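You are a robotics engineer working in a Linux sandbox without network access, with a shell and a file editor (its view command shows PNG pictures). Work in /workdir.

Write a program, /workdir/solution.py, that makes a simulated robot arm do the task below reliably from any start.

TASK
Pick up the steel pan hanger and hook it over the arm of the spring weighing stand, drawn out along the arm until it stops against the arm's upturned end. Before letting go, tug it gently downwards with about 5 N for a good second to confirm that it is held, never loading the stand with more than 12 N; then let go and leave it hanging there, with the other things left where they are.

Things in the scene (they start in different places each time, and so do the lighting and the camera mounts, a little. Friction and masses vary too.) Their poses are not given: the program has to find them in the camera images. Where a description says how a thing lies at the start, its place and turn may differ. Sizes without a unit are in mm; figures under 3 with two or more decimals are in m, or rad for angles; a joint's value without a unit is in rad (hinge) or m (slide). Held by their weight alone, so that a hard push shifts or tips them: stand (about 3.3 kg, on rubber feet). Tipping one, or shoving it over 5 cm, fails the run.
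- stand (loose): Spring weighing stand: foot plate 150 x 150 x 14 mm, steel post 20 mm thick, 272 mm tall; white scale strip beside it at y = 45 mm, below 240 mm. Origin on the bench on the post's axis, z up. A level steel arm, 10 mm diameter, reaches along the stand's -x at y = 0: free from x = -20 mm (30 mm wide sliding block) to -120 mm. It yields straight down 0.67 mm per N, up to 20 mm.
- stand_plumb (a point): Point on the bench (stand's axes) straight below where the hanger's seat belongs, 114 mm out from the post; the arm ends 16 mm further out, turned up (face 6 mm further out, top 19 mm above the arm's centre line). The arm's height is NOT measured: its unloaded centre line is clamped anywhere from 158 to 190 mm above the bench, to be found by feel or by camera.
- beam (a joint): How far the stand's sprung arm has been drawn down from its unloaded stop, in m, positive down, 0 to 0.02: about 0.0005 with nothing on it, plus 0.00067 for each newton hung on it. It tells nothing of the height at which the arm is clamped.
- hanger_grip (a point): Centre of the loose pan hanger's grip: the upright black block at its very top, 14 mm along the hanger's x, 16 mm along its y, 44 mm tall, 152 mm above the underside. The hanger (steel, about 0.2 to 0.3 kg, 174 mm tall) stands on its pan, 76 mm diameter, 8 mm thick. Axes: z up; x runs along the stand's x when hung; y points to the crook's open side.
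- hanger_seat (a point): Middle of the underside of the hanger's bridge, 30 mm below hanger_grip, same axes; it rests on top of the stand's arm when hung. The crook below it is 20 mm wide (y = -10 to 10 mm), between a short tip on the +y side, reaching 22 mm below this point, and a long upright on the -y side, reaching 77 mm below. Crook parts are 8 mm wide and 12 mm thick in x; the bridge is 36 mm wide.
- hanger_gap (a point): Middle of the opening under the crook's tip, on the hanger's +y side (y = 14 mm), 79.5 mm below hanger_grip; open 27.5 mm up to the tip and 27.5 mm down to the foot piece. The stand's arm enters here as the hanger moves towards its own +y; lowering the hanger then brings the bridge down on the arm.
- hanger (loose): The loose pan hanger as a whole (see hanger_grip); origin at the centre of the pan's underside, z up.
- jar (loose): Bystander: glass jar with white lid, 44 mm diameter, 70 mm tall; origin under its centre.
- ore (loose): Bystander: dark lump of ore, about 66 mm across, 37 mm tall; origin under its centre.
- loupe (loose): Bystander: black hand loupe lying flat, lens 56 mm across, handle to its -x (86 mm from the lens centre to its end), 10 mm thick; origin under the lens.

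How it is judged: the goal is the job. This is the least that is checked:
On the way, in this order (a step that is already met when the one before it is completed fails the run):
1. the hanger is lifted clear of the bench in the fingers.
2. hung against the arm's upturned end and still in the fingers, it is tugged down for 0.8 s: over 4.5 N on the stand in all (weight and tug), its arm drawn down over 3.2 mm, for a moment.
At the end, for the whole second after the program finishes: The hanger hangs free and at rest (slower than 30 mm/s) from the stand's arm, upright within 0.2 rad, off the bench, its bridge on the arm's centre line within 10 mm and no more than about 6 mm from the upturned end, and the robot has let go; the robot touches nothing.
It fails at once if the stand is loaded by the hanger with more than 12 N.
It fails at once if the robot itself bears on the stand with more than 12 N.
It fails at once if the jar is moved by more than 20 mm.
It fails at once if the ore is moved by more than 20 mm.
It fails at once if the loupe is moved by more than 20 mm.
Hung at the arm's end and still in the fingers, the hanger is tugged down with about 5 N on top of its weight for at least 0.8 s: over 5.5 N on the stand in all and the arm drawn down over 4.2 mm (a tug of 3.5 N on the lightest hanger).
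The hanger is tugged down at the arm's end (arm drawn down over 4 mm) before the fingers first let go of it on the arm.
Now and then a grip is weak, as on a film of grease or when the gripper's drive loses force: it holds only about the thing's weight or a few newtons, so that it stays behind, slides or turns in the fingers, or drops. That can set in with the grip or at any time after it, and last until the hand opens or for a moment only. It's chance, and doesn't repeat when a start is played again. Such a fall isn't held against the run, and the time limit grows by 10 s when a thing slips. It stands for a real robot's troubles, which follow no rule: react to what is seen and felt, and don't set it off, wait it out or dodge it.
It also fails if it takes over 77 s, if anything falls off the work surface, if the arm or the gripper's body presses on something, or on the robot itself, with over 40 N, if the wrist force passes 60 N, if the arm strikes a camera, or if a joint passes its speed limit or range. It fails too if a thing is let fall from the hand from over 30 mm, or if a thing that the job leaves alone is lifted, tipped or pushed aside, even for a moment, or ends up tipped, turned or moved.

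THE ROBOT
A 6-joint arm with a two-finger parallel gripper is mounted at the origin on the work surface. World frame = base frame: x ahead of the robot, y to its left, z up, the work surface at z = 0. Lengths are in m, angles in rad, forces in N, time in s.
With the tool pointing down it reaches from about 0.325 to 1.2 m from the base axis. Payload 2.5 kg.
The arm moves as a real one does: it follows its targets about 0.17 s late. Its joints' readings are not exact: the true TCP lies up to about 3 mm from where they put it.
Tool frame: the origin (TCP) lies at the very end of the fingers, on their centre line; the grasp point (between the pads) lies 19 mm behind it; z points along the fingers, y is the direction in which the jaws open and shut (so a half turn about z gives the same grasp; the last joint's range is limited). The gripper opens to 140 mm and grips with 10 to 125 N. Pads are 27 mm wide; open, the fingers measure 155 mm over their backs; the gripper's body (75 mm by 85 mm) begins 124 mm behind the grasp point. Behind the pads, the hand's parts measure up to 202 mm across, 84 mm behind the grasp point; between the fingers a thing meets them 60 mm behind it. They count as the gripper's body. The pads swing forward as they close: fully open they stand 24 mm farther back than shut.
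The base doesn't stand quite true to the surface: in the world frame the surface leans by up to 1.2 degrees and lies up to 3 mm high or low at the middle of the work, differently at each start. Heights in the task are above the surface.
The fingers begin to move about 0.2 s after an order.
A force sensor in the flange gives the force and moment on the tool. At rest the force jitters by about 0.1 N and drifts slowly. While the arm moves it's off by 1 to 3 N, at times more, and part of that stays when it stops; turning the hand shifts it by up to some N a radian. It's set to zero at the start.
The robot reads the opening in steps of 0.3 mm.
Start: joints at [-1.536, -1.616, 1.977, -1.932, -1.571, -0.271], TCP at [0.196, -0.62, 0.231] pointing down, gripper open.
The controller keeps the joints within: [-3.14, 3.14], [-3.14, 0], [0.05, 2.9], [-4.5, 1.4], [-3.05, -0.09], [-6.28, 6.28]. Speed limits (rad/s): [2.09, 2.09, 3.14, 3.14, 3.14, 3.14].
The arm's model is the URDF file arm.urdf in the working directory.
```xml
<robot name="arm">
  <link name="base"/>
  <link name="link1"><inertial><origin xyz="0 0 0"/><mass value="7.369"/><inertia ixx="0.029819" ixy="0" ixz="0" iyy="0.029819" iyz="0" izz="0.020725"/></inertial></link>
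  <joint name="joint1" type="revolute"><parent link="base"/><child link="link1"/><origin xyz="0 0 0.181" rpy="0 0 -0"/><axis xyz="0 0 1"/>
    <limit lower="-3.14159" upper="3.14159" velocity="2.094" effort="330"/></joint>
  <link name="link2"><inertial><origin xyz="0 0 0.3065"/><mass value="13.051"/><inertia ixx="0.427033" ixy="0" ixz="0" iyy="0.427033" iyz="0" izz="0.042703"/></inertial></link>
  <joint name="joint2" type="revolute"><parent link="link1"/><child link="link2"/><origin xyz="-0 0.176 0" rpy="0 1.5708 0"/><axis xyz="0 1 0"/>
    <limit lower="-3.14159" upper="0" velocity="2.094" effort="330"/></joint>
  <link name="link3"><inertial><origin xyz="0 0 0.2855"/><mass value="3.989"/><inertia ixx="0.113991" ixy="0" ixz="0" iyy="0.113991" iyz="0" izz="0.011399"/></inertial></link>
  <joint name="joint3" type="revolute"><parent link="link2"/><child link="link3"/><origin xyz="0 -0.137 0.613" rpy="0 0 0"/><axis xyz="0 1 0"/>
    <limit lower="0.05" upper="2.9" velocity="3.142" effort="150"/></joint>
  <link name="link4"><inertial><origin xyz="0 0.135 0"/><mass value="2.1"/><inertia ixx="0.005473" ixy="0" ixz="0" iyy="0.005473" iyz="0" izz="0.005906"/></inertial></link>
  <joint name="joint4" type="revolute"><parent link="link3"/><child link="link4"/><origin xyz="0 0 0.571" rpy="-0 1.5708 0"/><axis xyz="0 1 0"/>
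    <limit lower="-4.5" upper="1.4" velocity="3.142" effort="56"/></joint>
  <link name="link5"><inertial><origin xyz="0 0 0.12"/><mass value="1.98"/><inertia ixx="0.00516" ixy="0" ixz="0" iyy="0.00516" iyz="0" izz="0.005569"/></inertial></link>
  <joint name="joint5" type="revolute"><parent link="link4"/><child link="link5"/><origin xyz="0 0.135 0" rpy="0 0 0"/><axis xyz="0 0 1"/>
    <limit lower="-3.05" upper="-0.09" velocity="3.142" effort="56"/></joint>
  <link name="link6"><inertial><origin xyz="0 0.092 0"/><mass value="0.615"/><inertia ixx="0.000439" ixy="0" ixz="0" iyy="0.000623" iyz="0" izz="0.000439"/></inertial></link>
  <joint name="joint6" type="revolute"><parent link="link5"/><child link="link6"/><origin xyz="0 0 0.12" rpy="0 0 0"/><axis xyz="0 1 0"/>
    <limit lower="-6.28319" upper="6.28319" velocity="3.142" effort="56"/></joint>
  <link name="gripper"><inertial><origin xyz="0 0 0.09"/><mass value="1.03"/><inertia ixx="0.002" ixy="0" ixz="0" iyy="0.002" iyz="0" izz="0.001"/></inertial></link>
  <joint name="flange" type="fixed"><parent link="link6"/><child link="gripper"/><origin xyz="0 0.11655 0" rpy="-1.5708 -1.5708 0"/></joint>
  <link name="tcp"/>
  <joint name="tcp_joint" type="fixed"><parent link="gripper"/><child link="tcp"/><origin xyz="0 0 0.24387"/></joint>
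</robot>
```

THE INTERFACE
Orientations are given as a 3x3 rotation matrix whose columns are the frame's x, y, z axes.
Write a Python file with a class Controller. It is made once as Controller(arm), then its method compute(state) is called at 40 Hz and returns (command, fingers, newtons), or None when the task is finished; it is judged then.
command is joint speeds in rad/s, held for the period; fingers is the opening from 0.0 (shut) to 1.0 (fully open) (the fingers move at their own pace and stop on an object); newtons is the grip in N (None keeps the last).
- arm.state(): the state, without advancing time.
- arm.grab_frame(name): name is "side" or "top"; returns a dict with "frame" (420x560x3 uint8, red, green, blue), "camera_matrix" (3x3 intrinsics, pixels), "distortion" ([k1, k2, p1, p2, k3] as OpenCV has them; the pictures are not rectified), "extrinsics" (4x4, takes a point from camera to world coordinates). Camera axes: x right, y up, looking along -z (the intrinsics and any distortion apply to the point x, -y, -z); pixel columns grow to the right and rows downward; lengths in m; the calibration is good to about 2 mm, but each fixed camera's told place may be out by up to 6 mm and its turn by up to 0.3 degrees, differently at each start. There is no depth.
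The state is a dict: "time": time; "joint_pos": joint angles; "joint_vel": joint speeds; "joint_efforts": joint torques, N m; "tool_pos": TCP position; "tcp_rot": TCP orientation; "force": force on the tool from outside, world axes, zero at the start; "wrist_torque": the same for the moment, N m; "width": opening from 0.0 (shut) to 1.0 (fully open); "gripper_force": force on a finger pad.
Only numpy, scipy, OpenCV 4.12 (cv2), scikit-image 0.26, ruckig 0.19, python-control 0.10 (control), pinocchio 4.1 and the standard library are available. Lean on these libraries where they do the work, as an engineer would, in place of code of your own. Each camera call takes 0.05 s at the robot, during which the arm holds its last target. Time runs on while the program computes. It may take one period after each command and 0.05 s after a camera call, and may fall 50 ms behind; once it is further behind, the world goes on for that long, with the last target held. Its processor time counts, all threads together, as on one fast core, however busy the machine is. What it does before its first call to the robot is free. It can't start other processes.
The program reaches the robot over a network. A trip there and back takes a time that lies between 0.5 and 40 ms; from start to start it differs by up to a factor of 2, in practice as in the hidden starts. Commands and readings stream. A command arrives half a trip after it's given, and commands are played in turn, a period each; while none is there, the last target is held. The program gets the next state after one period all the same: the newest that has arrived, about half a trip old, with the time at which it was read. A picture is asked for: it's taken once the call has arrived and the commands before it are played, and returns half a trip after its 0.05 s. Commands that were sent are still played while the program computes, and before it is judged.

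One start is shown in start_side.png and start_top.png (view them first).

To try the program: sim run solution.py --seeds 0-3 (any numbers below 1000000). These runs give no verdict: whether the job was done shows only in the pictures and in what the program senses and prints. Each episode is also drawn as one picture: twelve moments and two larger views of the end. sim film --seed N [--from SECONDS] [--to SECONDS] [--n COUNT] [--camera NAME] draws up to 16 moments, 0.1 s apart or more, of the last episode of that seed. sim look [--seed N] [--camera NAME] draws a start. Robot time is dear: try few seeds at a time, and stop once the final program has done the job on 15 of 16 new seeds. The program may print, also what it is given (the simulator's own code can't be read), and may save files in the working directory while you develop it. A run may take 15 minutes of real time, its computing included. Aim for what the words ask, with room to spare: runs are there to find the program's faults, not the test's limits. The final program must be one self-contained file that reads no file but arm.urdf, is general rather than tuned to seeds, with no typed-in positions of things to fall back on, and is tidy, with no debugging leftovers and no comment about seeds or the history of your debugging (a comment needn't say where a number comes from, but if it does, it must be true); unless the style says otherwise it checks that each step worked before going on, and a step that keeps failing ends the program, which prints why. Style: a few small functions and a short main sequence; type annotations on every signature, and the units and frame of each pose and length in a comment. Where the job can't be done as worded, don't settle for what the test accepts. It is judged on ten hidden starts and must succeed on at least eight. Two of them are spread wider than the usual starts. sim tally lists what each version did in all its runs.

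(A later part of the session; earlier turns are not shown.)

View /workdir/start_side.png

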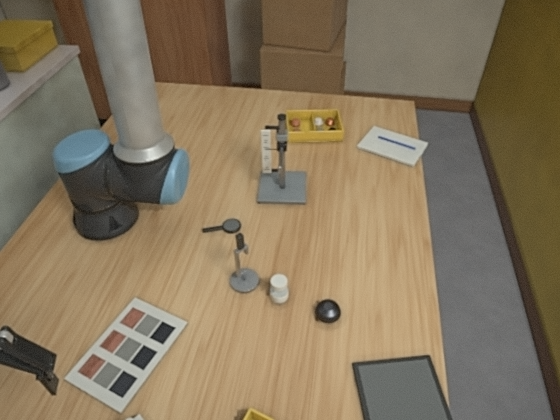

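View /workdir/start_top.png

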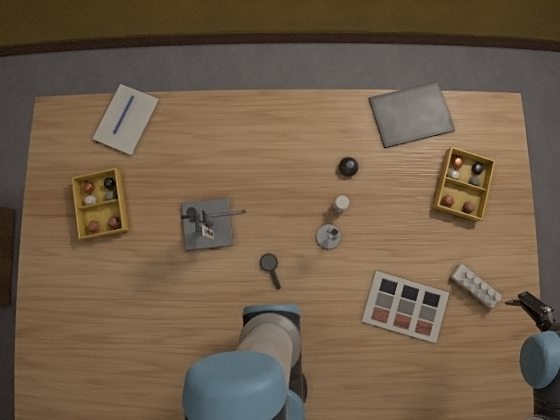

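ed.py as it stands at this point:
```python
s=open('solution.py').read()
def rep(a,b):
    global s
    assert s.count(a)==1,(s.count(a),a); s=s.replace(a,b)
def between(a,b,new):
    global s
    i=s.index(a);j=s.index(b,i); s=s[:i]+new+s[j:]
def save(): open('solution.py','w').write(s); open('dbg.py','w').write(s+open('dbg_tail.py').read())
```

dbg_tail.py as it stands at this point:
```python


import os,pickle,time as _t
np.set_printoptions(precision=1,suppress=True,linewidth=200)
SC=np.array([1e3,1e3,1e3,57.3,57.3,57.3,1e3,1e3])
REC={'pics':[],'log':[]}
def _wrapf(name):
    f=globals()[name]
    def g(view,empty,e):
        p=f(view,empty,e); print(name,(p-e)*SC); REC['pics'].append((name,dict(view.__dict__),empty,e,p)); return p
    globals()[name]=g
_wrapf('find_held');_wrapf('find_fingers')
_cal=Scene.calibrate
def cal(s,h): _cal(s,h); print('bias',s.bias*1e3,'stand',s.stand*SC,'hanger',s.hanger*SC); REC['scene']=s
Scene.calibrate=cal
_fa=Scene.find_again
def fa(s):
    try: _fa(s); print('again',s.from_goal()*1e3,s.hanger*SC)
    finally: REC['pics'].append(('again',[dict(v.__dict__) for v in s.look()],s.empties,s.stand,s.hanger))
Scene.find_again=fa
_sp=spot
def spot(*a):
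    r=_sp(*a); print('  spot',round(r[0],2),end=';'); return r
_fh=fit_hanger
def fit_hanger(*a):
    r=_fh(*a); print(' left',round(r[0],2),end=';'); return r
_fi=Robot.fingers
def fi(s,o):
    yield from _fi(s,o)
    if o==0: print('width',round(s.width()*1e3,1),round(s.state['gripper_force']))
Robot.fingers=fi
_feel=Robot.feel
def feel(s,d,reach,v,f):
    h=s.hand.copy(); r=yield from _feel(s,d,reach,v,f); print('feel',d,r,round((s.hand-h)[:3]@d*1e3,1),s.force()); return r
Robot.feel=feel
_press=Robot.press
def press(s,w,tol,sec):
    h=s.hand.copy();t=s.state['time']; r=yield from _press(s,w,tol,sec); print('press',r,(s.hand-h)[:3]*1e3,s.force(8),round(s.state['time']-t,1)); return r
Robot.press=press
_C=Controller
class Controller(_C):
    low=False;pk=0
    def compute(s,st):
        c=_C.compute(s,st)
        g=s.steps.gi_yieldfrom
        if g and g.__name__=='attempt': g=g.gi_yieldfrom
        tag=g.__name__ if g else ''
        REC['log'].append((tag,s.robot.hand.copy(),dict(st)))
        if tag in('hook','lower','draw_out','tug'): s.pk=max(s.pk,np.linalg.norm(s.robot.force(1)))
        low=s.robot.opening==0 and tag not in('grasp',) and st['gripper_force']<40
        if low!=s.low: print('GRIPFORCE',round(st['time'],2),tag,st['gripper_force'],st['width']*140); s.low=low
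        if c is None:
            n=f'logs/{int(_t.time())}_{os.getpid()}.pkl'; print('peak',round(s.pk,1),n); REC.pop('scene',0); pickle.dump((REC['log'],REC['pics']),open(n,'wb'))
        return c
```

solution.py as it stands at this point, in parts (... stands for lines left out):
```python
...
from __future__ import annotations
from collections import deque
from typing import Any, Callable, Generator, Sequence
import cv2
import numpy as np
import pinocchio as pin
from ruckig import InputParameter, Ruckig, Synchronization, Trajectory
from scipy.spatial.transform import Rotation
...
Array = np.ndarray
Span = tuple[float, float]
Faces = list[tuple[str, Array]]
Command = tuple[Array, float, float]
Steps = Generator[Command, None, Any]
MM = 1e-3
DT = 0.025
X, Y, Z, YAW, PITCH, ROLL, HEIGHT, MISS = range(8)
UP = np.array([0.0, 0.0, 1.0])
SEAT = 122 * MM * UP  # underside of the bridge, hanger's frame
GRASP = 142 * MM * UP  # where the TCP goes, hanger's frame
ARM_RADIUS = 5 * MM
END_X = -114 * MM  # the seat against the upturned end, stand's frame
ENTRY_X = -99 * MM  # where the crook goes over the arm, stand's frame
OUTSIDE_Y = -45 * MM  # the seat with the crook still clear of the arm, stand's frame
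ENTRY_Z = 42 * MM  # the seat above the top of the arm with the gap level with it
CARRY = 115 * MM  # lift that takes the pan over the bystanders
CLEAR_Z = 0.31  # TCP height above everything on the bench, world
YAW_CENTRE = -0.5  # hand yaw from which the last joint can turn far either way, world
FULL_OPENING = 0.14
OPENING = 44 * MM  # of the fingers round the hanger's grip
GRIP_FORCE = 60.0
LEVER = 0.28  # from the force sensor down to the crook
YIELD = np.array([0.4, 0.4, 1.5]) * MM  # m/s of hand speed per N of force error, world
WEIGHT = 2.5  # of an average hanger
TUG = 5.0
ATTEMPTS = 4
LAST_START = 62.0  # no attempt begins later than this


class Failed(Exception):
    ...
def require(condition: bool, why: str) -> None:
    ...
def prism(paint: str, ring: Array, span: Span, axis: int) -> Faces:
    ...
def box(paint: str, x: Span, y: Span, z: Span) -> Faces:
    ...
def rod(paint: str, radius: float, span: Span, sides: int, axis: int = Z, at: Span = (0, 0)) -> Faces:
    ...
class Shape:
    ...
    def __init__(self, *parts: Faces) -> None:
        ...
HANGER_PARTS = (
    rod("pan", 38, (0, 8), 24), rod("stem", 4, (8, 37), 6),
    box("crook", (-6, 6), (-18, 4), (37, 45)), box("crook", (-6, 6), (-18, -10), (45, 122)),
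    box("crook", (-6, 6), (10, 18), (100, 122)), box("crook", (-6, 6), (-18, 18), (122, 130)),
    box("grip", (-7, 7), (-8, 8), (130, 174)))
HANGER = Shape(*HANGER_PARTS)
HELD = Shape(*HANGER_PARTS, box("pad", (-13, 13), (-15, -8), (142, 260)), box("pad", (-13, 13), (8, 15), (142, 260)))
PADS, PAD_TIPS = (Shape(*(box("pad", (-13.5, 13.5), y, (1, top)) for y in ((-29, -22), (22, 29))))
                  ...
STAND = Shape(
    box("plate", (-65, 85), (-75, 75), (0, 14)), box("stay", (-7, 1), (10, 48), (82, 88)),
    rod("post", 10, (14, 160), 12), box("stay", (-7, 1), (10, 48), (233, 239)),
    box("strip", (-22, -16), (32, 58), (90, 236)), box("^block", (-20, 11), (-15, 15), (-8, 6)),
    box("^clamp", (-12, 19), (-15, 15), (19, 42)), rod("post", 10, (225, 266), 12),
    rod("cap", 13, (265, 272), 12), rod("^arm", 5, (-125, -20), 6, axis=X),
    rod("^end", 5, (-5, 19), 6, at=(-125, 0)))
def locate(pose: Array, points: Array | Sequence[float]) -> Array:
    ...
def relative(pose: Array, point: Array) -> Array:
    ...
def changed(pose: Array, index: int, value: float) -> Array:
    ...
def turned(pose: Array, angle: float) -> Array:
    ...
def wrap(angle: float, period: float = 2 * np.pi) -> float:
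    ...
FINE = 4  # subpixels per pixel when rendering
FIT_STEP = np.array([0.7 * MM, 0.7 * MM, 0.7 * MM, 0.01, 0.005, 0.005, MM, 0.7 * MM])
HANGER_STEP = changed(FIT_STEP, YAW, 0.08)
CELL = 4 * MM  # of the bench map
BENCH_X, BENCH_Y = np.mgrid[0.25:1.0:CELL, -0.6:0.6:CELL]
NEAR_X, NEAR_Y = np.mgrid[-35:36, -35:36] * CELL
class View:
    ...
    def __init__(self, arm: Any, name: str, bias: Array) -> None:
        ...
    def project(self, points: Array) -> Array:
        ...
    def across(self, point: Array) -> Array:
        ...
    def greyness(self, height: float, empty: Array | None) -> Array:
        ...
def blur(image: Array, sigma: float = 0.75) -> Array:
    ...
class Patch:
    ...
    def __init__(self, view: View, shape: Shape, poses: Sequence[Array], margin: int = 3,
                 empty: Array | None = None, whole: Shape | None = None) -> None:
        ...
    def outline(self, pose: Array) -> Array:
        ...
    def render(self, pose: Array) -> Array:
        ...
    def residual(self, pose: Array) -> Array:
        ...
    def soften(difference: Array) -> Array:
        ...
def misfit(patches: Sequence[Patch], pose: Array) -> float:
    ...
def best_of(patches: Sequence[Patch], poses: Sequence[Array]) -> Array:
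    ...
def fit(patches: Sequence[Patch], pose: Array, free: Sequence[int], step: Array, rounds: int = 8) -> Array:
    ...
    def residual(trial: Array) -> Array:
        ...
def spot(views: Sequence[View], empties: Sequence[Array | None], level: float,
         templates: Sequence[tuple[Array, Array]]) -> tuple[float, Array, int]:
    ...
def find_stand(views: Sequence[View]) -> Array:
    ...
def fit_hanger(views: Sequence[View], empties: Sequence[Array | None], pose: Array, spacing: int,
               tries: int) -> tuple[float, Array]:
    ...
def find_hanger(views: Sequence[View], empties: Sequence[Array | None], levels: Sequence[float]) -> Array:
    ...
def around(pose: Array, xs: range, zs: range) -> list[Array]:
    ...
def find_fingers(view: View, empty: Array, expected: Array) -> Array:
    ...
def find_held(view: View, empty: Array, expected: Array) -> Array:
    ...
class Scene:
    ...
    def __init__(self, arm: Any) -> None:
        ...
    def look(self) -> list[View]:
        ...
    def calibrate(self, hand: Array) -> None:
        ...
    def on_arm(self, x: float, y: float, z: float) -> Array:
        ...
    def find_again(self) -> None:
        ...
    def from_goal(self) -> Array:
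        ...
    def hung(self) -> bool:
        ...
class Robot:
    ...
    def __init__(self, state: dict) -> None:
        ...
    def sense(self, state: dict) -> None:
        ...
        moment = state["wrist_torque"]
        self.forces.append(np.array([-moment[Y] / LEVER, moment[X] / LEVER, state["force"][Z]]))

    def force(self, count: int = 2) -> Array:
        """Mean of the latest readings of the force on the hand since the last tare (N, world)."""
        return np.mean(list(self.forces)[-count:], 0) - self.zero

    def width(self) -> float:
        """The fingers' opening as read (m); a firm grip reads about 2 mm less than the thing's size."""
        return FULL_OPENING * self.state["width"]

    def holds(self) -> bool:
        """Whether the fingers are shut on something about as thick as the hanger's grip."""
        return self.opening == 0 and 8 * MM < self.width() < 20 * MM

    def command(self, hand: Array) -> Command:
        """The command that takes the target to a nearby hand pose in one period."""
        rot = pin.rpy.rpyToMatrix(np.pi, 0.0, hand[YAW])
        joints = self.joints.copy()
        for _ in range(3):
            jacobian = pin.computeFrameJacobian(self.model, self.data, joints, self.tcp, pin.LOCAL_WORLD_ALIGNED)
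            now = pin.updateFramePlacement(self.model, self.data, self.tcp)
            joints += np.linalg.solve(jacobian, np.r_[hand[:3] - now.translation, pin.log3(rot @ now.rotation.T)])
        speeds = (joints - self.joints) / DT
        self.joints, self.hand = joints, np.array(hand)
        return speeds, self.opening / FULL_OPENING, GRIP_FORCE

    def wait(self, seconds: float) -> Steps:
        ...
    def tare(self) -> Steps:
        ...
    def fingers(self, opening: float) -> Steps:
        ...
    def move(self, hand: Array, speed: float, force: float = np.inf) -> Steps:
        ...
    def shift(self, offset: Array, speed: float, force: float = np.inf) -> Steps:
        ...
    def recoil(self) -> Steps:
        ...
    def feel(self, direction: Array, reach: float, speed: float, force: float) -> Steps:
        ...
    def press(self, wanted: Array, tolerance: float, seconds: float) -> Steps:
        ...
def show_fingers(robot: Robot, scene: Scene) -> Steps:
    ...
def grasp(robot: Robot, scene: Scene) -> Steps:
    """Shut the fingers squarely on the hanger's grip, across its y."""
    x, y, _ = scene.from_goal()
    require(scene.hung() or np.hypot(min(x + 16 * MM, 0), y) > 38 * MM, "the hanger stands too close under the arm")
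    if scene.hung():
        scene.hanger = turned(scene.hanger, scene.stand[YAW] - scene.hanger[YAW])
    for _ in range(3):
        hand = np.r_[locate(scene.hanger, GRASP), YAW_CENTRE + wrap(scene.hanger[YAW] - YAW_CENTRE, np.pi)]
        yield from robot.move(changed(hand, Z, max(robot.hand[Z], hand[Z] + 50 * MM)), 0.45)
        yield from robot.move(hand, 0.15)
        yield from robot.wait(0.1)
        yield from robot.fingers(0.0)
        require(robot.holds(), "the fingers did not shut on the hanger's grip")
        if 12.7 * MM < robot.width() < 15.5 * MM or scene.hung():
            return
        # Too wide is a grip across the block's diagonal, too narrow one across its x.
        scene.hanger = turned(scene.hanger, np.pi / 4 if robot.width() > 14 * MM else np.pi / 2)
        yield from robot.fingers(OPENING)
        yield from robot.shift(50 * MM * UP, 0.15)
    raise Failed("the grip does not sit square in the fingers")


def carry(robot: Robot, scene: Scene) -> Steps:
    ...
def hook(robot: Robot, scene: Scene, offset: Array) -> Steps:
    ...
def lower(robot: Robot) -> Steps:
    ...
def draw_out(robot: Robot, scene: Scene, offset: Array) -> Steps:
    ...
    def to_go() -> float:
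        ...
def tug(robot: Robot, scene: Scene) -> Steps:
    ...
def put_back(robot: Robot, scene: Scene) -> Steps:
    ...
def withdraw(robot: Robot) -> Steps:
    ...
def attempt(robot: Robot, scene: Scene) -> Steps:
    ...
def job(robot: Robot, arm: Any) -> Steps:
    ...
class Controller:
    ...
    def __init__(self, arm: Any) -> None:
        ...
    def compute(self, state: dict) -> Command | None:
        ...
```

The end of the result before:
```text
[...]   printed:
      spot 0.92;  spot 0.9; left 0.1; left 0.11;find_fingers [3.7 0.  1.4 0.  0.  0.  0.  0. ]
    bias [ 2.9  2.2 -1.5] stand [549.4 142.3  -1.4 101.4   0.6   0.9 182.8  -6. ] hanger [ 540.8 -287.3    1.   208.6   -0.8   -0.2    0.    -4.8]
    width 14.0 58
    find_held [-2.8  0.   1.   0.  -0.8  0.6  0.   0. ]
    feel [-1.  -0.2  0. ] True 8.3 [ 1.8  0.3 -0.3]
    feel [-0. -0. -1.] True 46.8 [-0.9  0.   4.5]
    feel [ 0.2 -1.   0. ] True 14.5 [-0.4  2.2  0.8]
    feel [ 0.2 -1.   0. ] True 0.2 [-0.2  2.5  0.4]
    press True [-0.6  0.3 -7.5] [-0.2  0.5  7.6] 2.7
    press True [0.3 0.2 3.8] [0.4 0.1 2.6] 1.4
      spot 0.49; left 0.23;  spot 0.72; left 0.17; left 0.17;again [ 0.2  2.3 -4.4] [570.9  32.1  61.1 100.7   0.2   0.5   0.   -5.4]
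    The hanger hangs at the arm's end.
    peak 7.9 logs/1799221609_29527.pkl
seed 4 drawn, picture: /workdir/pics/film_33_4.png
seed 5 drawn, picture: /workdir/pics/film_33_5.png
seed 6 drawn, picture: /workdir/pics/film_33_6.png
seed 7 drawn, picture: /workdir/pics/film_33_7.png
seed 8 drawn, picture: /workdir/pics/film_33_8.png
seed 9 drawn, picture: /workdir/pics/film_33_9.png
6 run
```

```bash
cd /workdir; cat > gf.py <<'E'
import pickle,sys,numpy as np
np.set_printoptions(precision=2,suppress=True)
log,_=pickle.load(open(sys.argv[1],'rb'));a,b,k=map(float,sys.argv[2:5])
for t,h,s in [l for l in log if a<l[2]['time']<b][::int(k)]: print(t,round(s['time'],2),round(s['width']*140,1),round(s['gripper_force'],1),s['force'],s['wrist_torque'],(s['tool_pos']*1e3).round(1))
E
python gf.py logs/*25653.pkl 7.5 11 2; echo; python gf.py logs/*25658.pkl 10.3 11 1; echo;  python gf.py logs/*25659.pkl 8 10 2
```

View /workdir/pics/film_33_9.png

```text
grasp 7.53 43.9 0.0 [ 5.13 -1.08  0.47] [-0.02 -0.14  0.05] [485.    6.3 259. ]
grasp 7.58 43.9 0.0 [ 4.33 -0.56  0.55] [-0.01 -0.14  0.05] [485.1   6.4 259. ]
grasp 7.62 43.9 0.0 [ 5.37 -0.05  0.4 ] [-0.03 -0.16  0.06] [485.2   6.5 259. ]
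grasp 7.67 43.9 0.0 [5.78 0.76 0.56] [-0.01 -0.14  0.05] [485.3   6.6 259. ]
grasp 7.72 43.9 0.0 [5.76 0.29 0.12] [ 0.03 -0.15  0.06] [485.4   6.7 259. ]
grasp 7.78 43.9 0.0 [ 5.52 -1.32 -0.28] [ 0.   -0.14  0.06] [485.5   6.8 259. ]
grasp 7.83 43.9 0.0 [ 6.03 -0.27 -0.1 ] [ 0.01 -0.16  0.07] [485.5   6.8 259. ]
grasp 7.88 43.9 0.0 [6.94 0.73 0.04] [ 0.02 -0.17  0.07] [485.6   6.9 259. ]
grasp 7.92 43.9 0.0 [ 5.37  1.83 -0.08] [ 0.03 -0.15  0.07] [485.7   7.  259. ]
grasp 7.97 43.9 0.0 [ 5.1   1.18 -0.99] [ 0.02 -0.16  0.07] [485.7   7.  259. ]
grasp 8.03 43.9 0.0 [5.42 1.09 0.34] [ 0.03 -0.17  0.07] [485.7   7.  259. ]
grasp 8.07 43.9 0.0 [ 5.44  0.51 -0.57] [ 0.03 -0.17  0.06] [485.7   7.  259. ]
grasp 8.12 43.9 0.0 [ 5.5   0.38 -0.23] [ 0.03 -0.16  0.06] [485.7   7.1 259. ]
grasp 8.18 43.9 0.0 [ 5.34  0.7  -0.23] [ 0.04 -0.17  0.06] [485.8   7.1 258.9]
grasp 8.22 43.9 0.0 [6.09 1.67 0.26] [ 0.05 -0.18  0.07] [485.8   7.  258.7]
grasp 8.28 43.9 0.0 [5.89 1.69 0.78] [ 0.04 -0.17  0.07] [485.8   7.  258. ]
grasp 8.32 43.9 0.0 [5.34 1.89 1.24] [ 0.04 -0.15  0.06] [485.9   7.  256.4]
grasp 8.38 43.9 0.0 [5.38 1.57 0.93] [ 0.04 -0.18  0.08] [486.    7.  253.5]
grasp 8.43 43.9 0.0 [4.06 1.57 1.06] [ 0.04 -0.16  0.07] [486.    7.  249.2]
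grasp 8.47 43.9 0.0 [5.12 1.53 1.33] [ 0.01 -0.17  0.07] [486.    7.  243.7]
grasp 8.53 43.9 0.0 [ 3.92  0.58 -0.18] [ 0.03 -0.16  0.06] [486.    7.  237.4]
grasp 8.57 43.9 0.0 [ 4.15  0.63 -0.33] [ 0.02 -0.16  0.06] [486.    7.  230.5]
grasp 8.62 43.9 0.0 [5.29 0.13 0.3 ] [ 0.01 -0.17  0.07] [486.    7.  223.4]
grasp 8.68 43.9 0.0 [6.44 0.9  0.42] [ 0.04 -0.18  0.08] [486.    7.  216.1]
grasp 8.72 43.9 0.0 [5.81 1.59 0.56] [ 0.02 -0.16  0.06] [486.    7.  208.7]
grasp 8.78 43.9 0.0 [6.51 1.6  1.07] [ 0.03 -0.16  0.07] [486.    7.  201.2]
grasp 8.82 43.9 0.0 [5.74 1.32 0.13] [ 0.   -0.15  0.06] [486.    7.  193.7]
grasp 8.88 43.9 0.0 [6.11 1.28 1.  ] [ 0.04 -0.18  0.07] [486.    7.  186.3]
grasp 8.93 43.9 0.0 [5.51 1.99 0.76] [ 0.02 -0.15  0.06] [486.    7.  178.8]
grasp 8.97 43.9 0.0 [ 7.13  1.6  -0.1 ] [ 0.04 -0.17  0.06] [486.    7.  171.4]
grasp 9.03 43.9 0.0 [ 5.71  1.51 -0.31] [ 0.03 -0.18  0.07] [485.9   7.  164.3]
grasp 9.07 43.9 0.0 [5.79 0.74 0.69] [ 0.02 -0.18  0.07] [485.8   7.  157.9]
grasp 9.12 43.9 0.0 [5.63 0.69 0.69] [ 0.04 -0.17  0.06] [485.7   7.1 152.8]
grasp 9.18 43.9 0.0 [4.91 1.53 0.38] [ 0.03 -0.15  0.06] [485.7   7.1 148.9]
grasp 9.22 43.9 0.0 [6.81 0.74 0.71] [ 0.04 -0.18  0.08] [485.6   7.1 146.3]
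grasp 9.28 43.9 0.0 [ 5.86  0.42 -0.01] [ 0.01 -0.16  0.07] [485.6   7.1 144.9]
grasp 9.32 43.9 0.0 [5.54 0.86 0.68] [ 0.02 -0.17  0.06] [485.6   7.1 144. ]
grasp 9.38 43.9 0.0 [5.49 1.1  0.76] [ 0.02 -0.16  0.06] [485.7   7.1 143.5]
grasp 9.43 43.9 0.0 [5.55 1.41 0.88] [ 0.02 -0.16  0.06] [485.7   7.1 143.3]
grasp 9.47 43.9 0.0 [5.67 0.97 1.11] [ 0.02 -0.17  0.06] [485.7   7.1 143.1]
grasp 9.53 42.9 0.0 [5.77 0.7  0.97] [ 0.02 -0.17  0.06] [485.7   7.1 143.1]
grasp 9.57 40.0 0.0 [5.62 0.66 1.18] [ 0.02 -0.17  0.06] [485.7   7.1 143. ]
grasp 9.62 37.0 0.0 [5.62 0.95 1.19] [ 0.01 -0.17  0.06] [485.8   7.1 143. ]
grasp 9.68 34.1 0.0 [5.76 0.95 0.89] [ 0.01 -0.17  0.07] [485.8   7.1 143. ]
grasp 9.72 31.2 0.0 [5.6  0.97 0.55] [ 0.01 -0.17  0.07] [485.8   7.1 143. ]
grasp 9.78 28.3 0.0 [5.79 0.68 0.75] [ 0.01 -0.18  0.06] [485.8   7.1 143. ]
grasp 9.82 25.3 0.0 [5.9  0.57 0.87] [ 0.01 -0.17  0.06] [485.8   7.1 143. ]
grasp 9.88 22.4 0.2 [5.6  0.95 1.32] [-0.06 -0.26  0.07] [485.8   7.1 143. ]
grasp 9.93 19.5 0.3 [6.37 0.5  1.27] [-0.19 -0.35  0.07] [485.8   7.  143. ]
grasp 9.97 16.6 0.3 [6.14 0.04 0.84] [-0.26 -0.29  0.07] [485.8   7.  143. ]
grasp 10.03 14.6 35.9 [3.89 1.38 5.59] [0.54 0.59 0.09] [485.9   7.  143.1]
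grasp 10.07 14.0 58.3 [4.47 1.58 4.65] [0.36 0.38 0.07] [486.    7.  143.2]
grasp 10.12 14.0 58.3 [4.44 1.51 4.99] [0.32 0.36 0.07] [486.    7.  143.2]
grasp 10.18 14.0 58.3 [4.56 1.27 5.01] [0.33 0.34 0.08] [486.    7.  143.2]
grasp 10.22 14.0 58.8 [4.7  1.12 4.06] [0.15 0.28 0.09] [485.9   7.  143.2]
grasp 10.28 15.3 20.1 [4.32 1.71 2.23] [0.2  0.17 0.06] [485.9   7.  143.1]
grasp 10.32 15.6 13.3 [4.86 1.22 1.65] [0.19 0.16 0.07] [485.8   7.1 143.1]
grasp 10.38 15.6 12.5 [4.75 1.41 1.97] [0.18 0.13 0.06] [485.8   7.1 143. ]
grasp 10.43 15.6 12.4 [4.91 1.48 1.69] [0.18 0.13 0.06] [485.8   7.1 143. ]
grasp 10.47 15.6 12.4 [4.45 1.38 1.99] [0.17 0.13 0.07] [485.8   7.1 143. ]
grasp 10.53 15.6 12.3 [4.79 1.17 1.9 ] [0.18 0.13 0.06] [485.8   7.1 143. ]
grasp 10.57 15.6 12.3 [4.59 1.48 2.23] [0.18 0.13 0.06] [485.8   7.1 143. ]
grasp 10.62 15.6 12.3 [4.83 1.24 2.05] [0.18 0.12 0.06] [485.8   7.1 143. ]
grasp 10.68 14.0 62.7 [11.08 -3.57 12.53] [-0.95 -1.23  0.08] [485.8   7.1 143. ]
grasp 10.72 17.9 0.3 [ 4.82  1.24 -0.14] [ 0.   -0.25  0.06] [485.9   7.  143.1]
grasp 10.78 21.1 0.0 [4.8  1.12 0.61] [ 0.03 -0.13  0.06] [485.8   7.  143. ]
grasp 10.82 24.0 0.0 [4.86 1.2  0.32] [ 0.03 -0.14  0.06] [485.8   7.1 143. ]
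grasp 10.88 27.0 0.0 [4.92 1.36 0.42] [ 0.04 -0.14  0.06] [485.8   7.1 143. ]
grasp 10.93 29.9 0.0 [4.99 1.48 0.28] [ 0.04 -0.15  0.06] [485.8   7.1 143. ]
grasp 10.97 32.8 0.0 [4.84 1.31 0.2 ] [ 0.04 -0.15  0.05] [485.8   7.1 143. ]

carry 10.31 14.0 58.4 [-5.44 -3.   -1.3 ] [-0.05  0.17 -0.17] [ 443.  -306.2  253.7]
carry 10.33 14.0 58.6 [-5.64 -2.07 -2.21] [ 0.11  0.26 -0.17] [ 443.  -306.2  254.8]
carry 10.36 14.0 58.6 [-5.93 -2.3  -1.85] [-0.18  0.13 -0.17] [ 442.9 -306.2  255.6]
carry 10.38 14.0 58.6 [-6.05 -2.95 -2.67] [-0.08  0.17 -0.17] [ 442.9 -306.1  256.2]
carry 10.41 14.0 58.6 [-6.22 -2.9  -2.27] [-0.1   0.2  -0.18] [ 442.9 -306.1  256.6]
carry 10.43 14.0 58.6 [-5.75 -2.96 -2.27] [-0.1   0.2  -0.18] [ 442.9 -306.   257. ]
carry 10.46 14.3 47.8 [-5.65 -2.46 -2.29] [-0.11  0.22 -0.17] [ 443.  -305.8  257.2]
carry 10.48 14.6 40.1 [-5.33 -2.12 -2.03] [-0.14  0.22 -0.16] [ 443.1 -305.5  257.4]
carry 10.51 14.6 37.4 [-5.73 -2.41 -2.33] [-0.18  0.23 -0.16] [ 443.4 -305.   257.5]
carry 10.53 14.6 36.4 [-5.22 -2.89 -2.58] [-0.23  0.25 -0.17] [ 443.7 -304.3  257.6]
carry 10.56 14.6 35.9 [-5.6  -3.72 -1.86] [-0.26  0.25 -0.16] [ 444.2 -303.3  257.7]
carry 10.58 14.6 35.8 [-5.9  -4.25 -1.71] [-0.27  0.27 -0.17] [ 444.9 -302.   257.7]
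carry 10.61 14.6 35.7 [-6.05 -4.75 -2.09] [-0.29  0.28 -0.18] [ 445.8 -300.3  257.8]
carry 10.63 14.6 35.6 [-6.5  -5.26 -1.92] [-0.31  0.3  -0.19] [ 446.9 -298.2  257.8]
carry 10.66 14.6 35.5 [-6.36 -5.08 -1.6 ] [-0.3   0.29 -0.19] [ 448.2 -295.7  257.8]
carry 10.68 14.6 35.3 [-6.18 -5.   -3.98] [-0.28  0.3  -0.21] [ 449.7 -292.9  257.8]
carry 10.71 14.6 35.2 [-4.   -6.59 -2.75] [-0.29  0.26 -0.17] [ 451.4 -289.6  257.8]
carry 10.73 14.6 35.0 [-5.76 -4.13 -3.64] [-0.23  0.27 -0.19] [ 453.3 -286.   257.8]
carry 10.76 14.6 34.8 [-6.67 -5.76 -3.1 ] [-0.23  0.26 -0.18] [ 455.3 -282.1  257.8]
carry 10.78 14.6 34.6 [-5.24 -4.88 -2.53] [-0.21  0.25 -0.18] [ 457.5 -277.9  257.8]
carry 10.81 13.6 65.3 [-5.8  -4.84 -4.36] [-0.19  0.29 -0.16] [ 459.7 -273.6  257.8]
carry 10.83 13.6 64.0 [-5.77 -5.04 -2.2 ] [-0.18  0.25 -0.18] [ 462.1 -269.1  257.8]
carry 10.86 13.6 64.1 [-5.88 -3.91 -1.11] [-0.1   0.17 -0.2 ] [ 464.5 -264.5  257.8]
carry 10.88 13.6 64.1 [-5.68 -3.46 -2.21] [-0.1   0.19 -0.2 ] [ 466.9 -259.7  257.8]
carry 10.91 13.6 64.1 [-5.86 -4.18 -0.47] [-0.15  0.21 -0.19] [ 469.4 -254.9  257.8]
carry 10.93 13.6 64.1 [-7.7  -3.58 -1.61] [-0.09  0.19 -0.21] [ 471.9 -250.1  257.8]
carry 10.96 13.6 64.1 [-5.81 -3.48 -0.89] [-0.08  0.15 -0.18] [ 474.5 -245.2  257.8]
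carry 10.98 13.6 64.1 [-6.47 -3.45 -2.52] [-0.12  0.18 -0.19] [ 477.  -240.3  257.8]

grasp 8.02 28.3 0.0 [-1.3   1.45  1.23] [0.03 0.01 0.02] [ 487.4 -213.5  137.7]
grasp 8.07 25.3 0.0 [-1.    1.13  0.87] [0.02 0.02 0.02] [ 487.4 -213.5  137.7]
grasp 8.12 22.4 0.0 [-1.34  1.21  0.84] [0.03 0.02 0.02] [ 487.4 -213.5  137.7]
grasp 8.17 19.5 0.0 [-1.3   1.26  0.83] [0.03 0.02 0.01] [ 487.4 -213.5  137.7]
grasp 8.22 16.6 0.4 [-1.41  0.09  1.3 ] [-0.23  0.11  0.01] [ 487.4 -213.6  137.7]
grasp 8.27 14.6 35.2 [-0.63  2.06  6.06] [ 1.05 -0.29  0.03] [ 487.6 -213.6  137.9]
grasp 8.32 14.0 58.3 [-1.77  1.38  5.1 ] [ 0.65 -0.03  0.03] [ 487.7 -213.7  138. ]
grasp 8.37 14.0 58.3 [-1.12  1.38  5.24] [ 0.63 -0.04  0.02] [ 487.7 -213.7  138. ]
grasp 8.42 14.0 58.3 [-1.06  1.58  5.44] [ 0.63 -0.05  0.02] [ 487.6 -213.7  138. ]
grasp 8.47 14.0 58.3 [-0.94  1.43  5.12] [ 0.63 -0.05  0.02] [ 487.6 -213.7  138. ]
grasp 8.52 14.0 58.3 [-0.95  1.05  5.45] [ 0.62 -0.05  0.02] [ 487.6 -213.7  138. ]
grasp 8.57 14.0 58.3 [-1.3   1.2   5.75] [ 0.62 -0.05  0.02] [ 487.6 -213.7  138. ]
grasp 8.62 14.0 58.3 [-1.15  1.4   5.53] [ 0.63 -0.05  0.02] [ 487.6 -213.7  138. ]
grasp 8.67 14.0 58.3 [-1.2   1.22  5.55] [ 0.63 -0.06  0.02] [ 487.6 -213.7  138. ]
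carry 8.72 14.0 58.3 [-1.09  1.24  5.43] [ 0.63 -0.05  0.02] [ 487.6 -213.7  138. ]
carry 8.77 14.0 58.3 [-1.27  0.74  5.06] [ 0.62 -0.05  0.02] [ 487.6 -213.7  138. ]
carry 8.82 14.0 58.3 [-0.96  1.24  4.27] [ 0.6  -0.09  0.01] [ 487.6 -213.7  138.1]
carry 8.87 14.0 58.3 [-0.31  1.21  0.2 ] [ 0.37 -0.2   0.01] [ 487.5 -213.6  138.2]
carry 8.92 14.0 58.3 [-0.97  0.52 -3.42] [0.09 0.05 0.01] [ 487.3 -213.4  138.6]
carry 8.97 14.0 58.3 [-0.9   1.75 -3.67] [0.04 0.01 0.02] [ 487.1 -213.3  140.1]
carry 9.02 14.0 58.3 [-1.44  2.05 -3.55] [0.06 0.04 0.02] [ 487.  -213.2  142.9]
carry 9.07 14.0 58.3 [-1.9   1.33 -4.5 ] [0.04 0.05 0.01] [ 487.  -213.2  147.2]
carry 9.12 14.0 58.3 [-0.9   0.58 -4.79] [0.03 0.03 0.01] [ 487.1 -213.3  152.6]
carry 9.17 14.0 58.3 [ 0.35  0.89 -4.94] [0.04 0.03 0.02] [ 487.2 -213.3  159. ]
carry 9.22 14.0 58.3 [-0.61  0.29 -4.82] [0.02 0.03 0.01] [ 487.2 -213.4  165.8]
carry 9.27 14.0 58.3 [-0.72  0.82 -5.13] [0.03 0.03 0.02] [ 487.3 -213.5  173. ]
carry 9.32 14.0 58.3 [-1.15  0.55 -3.46] [0.04 0.04 0.02] [ 487.3 -213.5  180.3]
carry 9.37 14.0 58.3 [-1.39  0.44 -3.16] [0.03 0.04 0.01] [ 487.4 -213.5  187.7]
carry 9.42 14.0 58.3 [-1.97  1.16 -3.59] [0.04 0.03 0.02] [ 487.4 -213.5  195.1]
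carry 9.47 14.0 58.3 [-1.96  0.44 -4.07] [0.05 0.03 0.02] [ 487.4 -213.5  202.6]
carry 9.52 14.0 58.3 [-1.94  0.35 -3.01] [0.03 0.05 0.01] [ 487.4 -213.5  210.1]
carry 9.57 14.0 58.3 [-1.43  2.18 -2.94] [0.04 0.04 0.02] [ 487.4 -213.5  217.5]
carry 9.62 14.0 58.3 [-1.52  2.27 -2.23] [0.04 0.02 0.01] [ 487.4 -213.6  224.9]
carry 9.67 14.0 58.3 [-1.42  1.21 -2.24] [0.03 0.03 0.  ] [ 487.4 -213.6  231.9]
carry 9.72 14.0 58.3 [-1.4   0.72 -2.54] [0.03 0.05 0.02] [ 487.5 -213.6  238.2]
carry 9.77 14.0 58.3 [-0.78  0.95 -2.15] [0.04 0.02 0.01] [ 487.5 -213.6  243.3]
carry 9.82 14.0 58.3 [-1.08  0.42 -1.86] [0.04 0.01 0.02] [ 487.5 -213.6  247. ]
carry 9.87 14.0 58.3 [-0.83  1.59 -2.19] [0.03 0.03 0.02] [ 487.5 -213.6  249.3]
carry 9.92 14.0 58.3 [-0.81  0.92 -2.3 ] [0.02 0.03 0.02] [ 487.4 -213.5  250.8]
carry 9.97 14.0 58.3 [-0.87  0.7  -2.12] [-0.    0.05  0.02] [ 487.4 -213.4  251.5]
```

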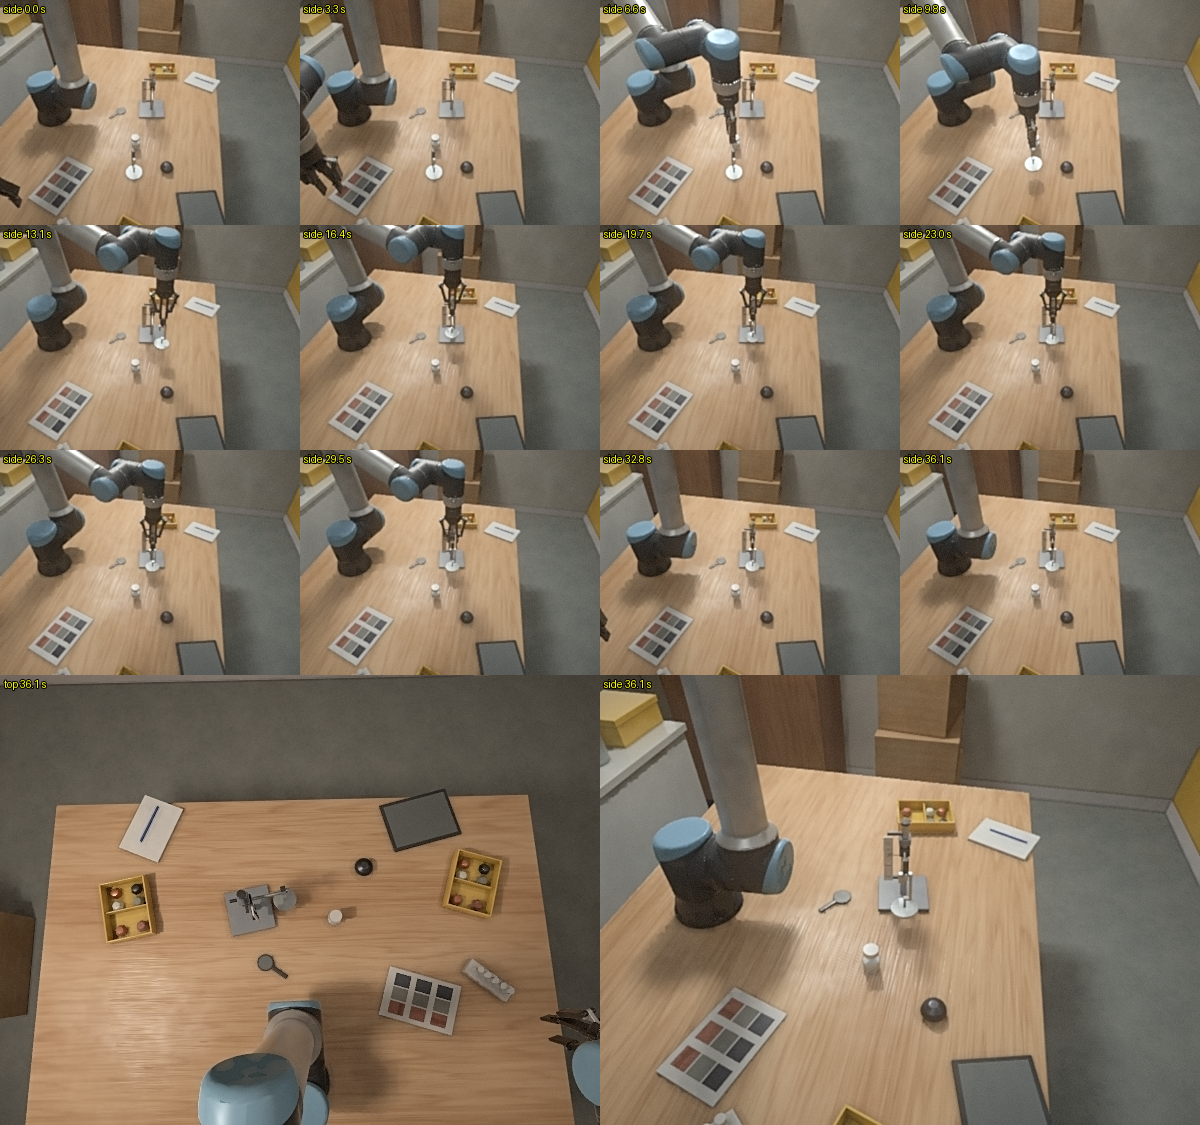

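```bash
cd /workdir; python - <<'E'
from ed import *
between("    def width(","    def holds(",'''    def width(self) -> float:
        """The gap between the pads (m), allowing for their give under the grip force."""
        return FULL_OPENING * self.state["width"] + self.state["gripper_force"] / PAD_STIFFNESS

''')
rep("8 * MM < self.width() < 20 * MM","10 * MM < self.width() < 22 * MM")
rep("GRIP_FORCE = 60.0\n","GRIP_FORCE = 60.0\nPAD_STIFFNESS = 29 / MM  # N per m of the opening's reading\n")
between("        if 12.7 * MM","    raise Failed(\"the grip does",'''        excess = 0.0 if scene.hung() else robot.width() - 16 * MM
        square = -1.2 * MM < excess < 1.6 * MM
        if square and robot.state["gripper_force"] > 0.75 * GRIP_FORCE:
            return
        yield from robot.fingers(OPENING)
        if not square:  # too wide is a grip across the block's diagonal, too narrow one across its x
            scene.hanger = turned(scene.hanger, np.pi / 4 if excess > 0 else np.pi / 2)
''')
between("    for _ in range(3):\n        hand =","        yield from robot.wait(0.1)",'''    for _ in range(4):
        hand = np.r_[locate(scene.hanger, GRASP), YAW_CENTRE + wrap(scene.hanger[YAW] - YAW_CENTRE, np.pi)]
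        if not np.allclose(hand, robot.hand):
            above = max(robot.hand[Z], hand[Z] + 50 * MM)
            for goal, speed in ((changed(robot.hand, Z, above), 0.15), (changed(hand, Z, above), 0.45), (hand, 0.15)):
                yield from robot.move(goal, speed)
''')
rep("the grip does not sit square in the fingers","no firm, square grip was to be had")
save()
t=open('dbg_tail.py').read()
t=t.replace("        if c is None:\n","""        c=inject(s,tag,st,c)
        if c is None:
            sc=REC['scene'];xs=[];v=View(sc.arm,'side',sc.bias);h=sc.hanger
            for k in range(SWING):
                v.image=sc.arm.grab_frame('side')['frame'].astype(np.float32)
                xs.append(fit([Patch(v,HANGER,[h],3,sc.empties[0])],h,[X,Z],HANGER_STEP,3)[[X,Z]]*1e3)
            if SWING: print('swing',(np.array(xs)-np.mean(xs,0)).T)
""")
t+='''
SWING=0
def inject(s,tag,st,c): return c
'''
open('dbg_tail.py','w').write(t);save()
d=open('dbg.py').read()
open('dbg_swing.py','w').write(d+'SWING=10\n')
for name,tag,delay,dur in(('carry','carry',2.0,.5),('lower','lower',2.2,.5),('hook','hook',.6,.5)):
    open(f'dbg_{name}.py','w').write(d+f'''
T0=[]
def inject(s,tag,st,c):
    if tag=='{tag}' and not T0: T0.append(st['time']+{delay})
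    if c and T0 and T0[0]<st['time']<T0[0]+{dur}: return c[0],.0175/.14,c[2]
    return c
''')
E
sim run dbg_swing.py --seeds 10-11; sim run dbg_carry.py --seeds 12-13;  sim run dbg_lower.py --seeds 14; sim run dbg_hook.py --seeds 15
```

```text
seed 10: ran (36.48 s, 3.32 s of it while the program computed)
  peaks (forces smoothed over 0.04 s; joint_speed as a share of its limit): {'wrist_N': 5.91, 'joint_speed': 0.48}
  printed:
      spot 0.93;  spot 0.88; left 0.11; left 0.11;find_fingers [-0.4  0.   9.1  0.   0.   0.   0.   0. ]
    bias [-0.  -1.2 10.6] stand [573.   76.5   2.1  78.8  -0.3   0.6 176.2   0.7] hanger [ 497.1 -193.9   -1.2  -17.1    1.5    0.4    0.     0.5]
    width 16.0 58
    find_held [-1.6  0.   3.6  0.   0.   0.1  0.   0. ]
    feel [-1.   0.2  0. ] True 9.9 [ 1.8 -0.1 -0.4]
    feel [-0. -0. -1.] True 48.0 [-1.3  0.3  3.7]
    feel [-0.2 -1.  -0. ] True 12.1 [ 0.4  2.5 -1.1]
    feel [-0.2 -1.  -0. ] True 0.2 [ 0.6  2.8 -0.8]
    press True [-0.6  0.5 -8.1] [-0.   0.5  7.2] 2.9
    press True [0.3 0.1 4.3] [ 0.6 -0.1  3. ] 1.3
      spot 0.56; left 0.2;  spot 0.81; left 0.21; left 0.23;again [ 1.1 -0.6 -2.3] [550.9 -34.2  58.5  65.5  -0.2   1.4   0.   -0.4]
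    The hanger hangs at the arm's end.
    swing [[-0.  -0.  -0.  -0.   0.  -0.   0.   0.  -0.  -0. ]
     [ 0.   0.   0.  -0.  -0.   0.1 -0.  -0.1  0.   0. ]]
    peak 7.8 logs/1799221741_3659.pkl
seed 11: ran (38.26 s, 3.12 s of it while the program computed)
  peaks (forces smoothed over 0.04 s; joint_speed as a share of its limit): {'wrist_N': 4.63, 'joint_speed': 0.62}
  printed:
      spot 0.93;  spot 0.86; left 0.16; left 0.16;find_fingers [-4.  0.  4.  0.  0.  0.  0.  0.]
    bias [-4.9  3.8  0.1] stand [502.5 186.3  -0.9  76.    0.4  -0.3 168.    3.9] hanger [488.  -95.5  -2.  240.7  -0.5   0.3   0.    3.7]
    width 15.7 59
    find_held [-0.5  0.  -4.   0.   0.5 -0.3  0.   0. ]
    feel [-1.   0.2 -0. ] True 10.8 [ 2.  -0.8 -0.1]
    feel [-0. -0. -1.] True 50.9 [-0.9 -0.2  3.8]
    feel [-0.2 -1.   0. ] True 11.3 [0.5 1.8 0.5]
    feel [-0.2 -1.   0. ] True 0.3 [0.7 2.2 0.8]
    press True [-0.4  0.3 -7.8] [0.1 0.5 7.5] 2.7
    press True [0.3 0.2 4.3] [0.4 0.1 2.8] 1.4
      spot 0.68; left 0.26;  spot 0.78; left 0.26; left 0.26;again [ 1.6  2.7 -6.9] [472.1  76.3  44.   82.9   1.5  -0.2   0.    3.3]
    The hanger hangs at the arm's end.
    swing [[-0.   0.  -0.   0.  -0.  -0.   0.  -0.   0.  -0. ]
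     [-0.   0.  -0.   0.1 -0.  -0.1 -0.  -0.  -0.  -0. ]]
    peak 7.9 logs/1799221739_3658.pkl
seed 10 drawn, picture: /workdir/pics/film_35_10.png
seed 11 drawn, picture: /workdir/pics/film_35_11.png
2 run
seed 12: ran (19.89 s, 3.02 s of it while the program computed)
  peaks (forces smoothed over 0.04 s; joint_speed as a share of its limit): {'wrist_N': 5.4, 'joint_speed': 0.59}
  printed:
      spot 0.92;  spot 0.91; left 0.11; left 0.12;find_fingers [-1.1  0.   4.5  0.   0.   0.   0.   0. ]
    bias [-1.4  3.1  0.2] stand [525.7 162.2  -2.8  81.3   1.4  -0.9 172.7  -3.6] hanger [ 611.9 -291.2    1.4  210.5    0.2    1.3    0.    -2.1]
    width 16.0 58
    GRIPFORCE 11.6 carry 5.796807110309601 15.924999999999997
    12.9 s: the hanger was dropped on the way
    GRIPFORCE 12.97 withdraw 0.0 0.0
      spot 0.2; left 14.89;  spot 0.2; left 5.31; left 2.26;Giving up: the hanger is not to be seen upright
    peak 0 logs/1799221791_8215.pkl
seed 13: ran (18.6 s, 1.74 s of it while the program computed)
  peaks (forces smoothed over 0.04 s; joint_speed as a share of its limit): {'wrist_N': 4.0, 'joint_speed': 0.52}
  printed:
      spot 0.93;  spot 0.81; left 0.12; left 0.14;find_fingers [0. 0. 4. 0. 0. 0. 0. 0.]
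    bias [-0.4  2.9  1.4] stand [582.2 253.3  -0.2  83.2   0.4   1.  162.7  -3.6] hanger [577.5  -9.3  -1.6 339.1   0.9   0.3   0.   -3.7]
    width 16.0 58
    GRIPFORCE 8.97 carry 28.205547630786896 14.95
    GRIPFORCE 9.03 carry 63.71454195025063 13.325
    GRIPFORCE 10.28 carry 10.828315615653992 15.599999999999998
    11.3 s: the hanger was dropped on the way
    GRIPFORCE 11.38 withdraw 0.0 0.0
      spot 0.2; left 4.02;  spot 0.2; left 6.42; left 1.12;Giving up: the hanger is not to be seen upright
    peak 0 logs/1799221792_8216.pkl
seed 12 drawn, picture: /workdir/pics/film_37_12.png
seed 13 drawn, picture: /workdir/pics/film_37_13.png
2 run
seed 14: ran (33.22 s, 2.12 s of it while the program computed)
  peaks (forces smoothed over 0.04 s; joint_speed as a share of its limit): {'wrist_N': 4.28, 'joint_speed': 0.55}
  printed:
      spot 0.94;  spot 0.89; left 0.14; left 0.14;find_fingers [-1.   0.  -5.8  0.   0.   0.   0.   0. ]
    bias [ -3.    5.5 -12.1] stand [533.5 282.9  -3.3 104.    1.9   0.2 182.8  -1.3] hanger [ 426.7 -198.1    0.1  319.2   -0.9    0.2    0.    -1.1]
    width 16.0 58
    find_held [0.4 0.  0.8 0.  1.4 0.5 0.  0. ]
    feel [-1.  -0.2  0. ] True 7.1 [ 2.1  0.5 -0.5]
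    GRIPFORCE 17.43 lower 7.2444237023591995 15.924999999999997
    feel [-0. -0. -1.] True 25.8 [-0.1 -0.   3.1]
    GRIPFORCE 17.93 draw_out 61.96480315178633 11.699999999999996
    feel [ 0.2 -1.   0. ] True 13.6 [-0.4  1.5  0.1]
    feel [ 0.2 -1.   0. ] True 0.3 [-0.3  2.4 -0.1]
    press True [-0.6  0.4 -7.6] [-0.2  0.4  7.3] 2.6
    press True [0.2 0.2 3.6] [0.5 0.2 2.6] 1.2
      spot 0.41; left 0.44;  spot 0.69; left 0.33; left 0.36;again [  1.9   1.3 -10.9] [558.9 175.2  55.3 106.    2.1   0.3   0.   -1.8]
    The hanger hangs at the arm's end.
    peak 7.8 logs/1799221873_11499.pkl
seed 14 drawn, picture: /workdir/pics/film_38_14.png
1 run
seed 15: ran (21.03 s, 2.24 s of it while the program computed)
  peaks (forces smoothed over 0.04 s; joint_speed as a share of its limit): {'wrist_N': 4.23, 'joint_speed': 0.64}
  printed:
      spot 0.92;  spot 0.9; left 0.13; left 0.13;find_fingers [-0.7  0.   0.7  0.   0.   0.   0.   0. ]
    bias [-2.   4.6 -4.3] stand [577.9 276.6   2.   76.2  -0.3   0.3 180.5  -0.1] hanger [ 479.5 -174.5   -4.6  182.5   -0.    -0.8    0.    -0.5]
    width 15.7 59
    find_held [ 0.2  0.  -6.4  0.   4.3 -2.2  0.   0. ]
    GRIPFORCE 11.77 hook 10.355813652276993 15.924999999999997
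    13.3 s: the hanger was dropped beside the arm
    GRIPFORCE 13.29 withdraw 0.0 0.0
      spot 0.2; left 14.0;  spot 0.19; left 17.0; left 7.48;Giving up: the hanger is not to be seen upright
    peak 4.2 logs/1799221932_13289.pkl
seed 15 drawn, picture: /workdir/pics/film_39_15.png
1 run
```

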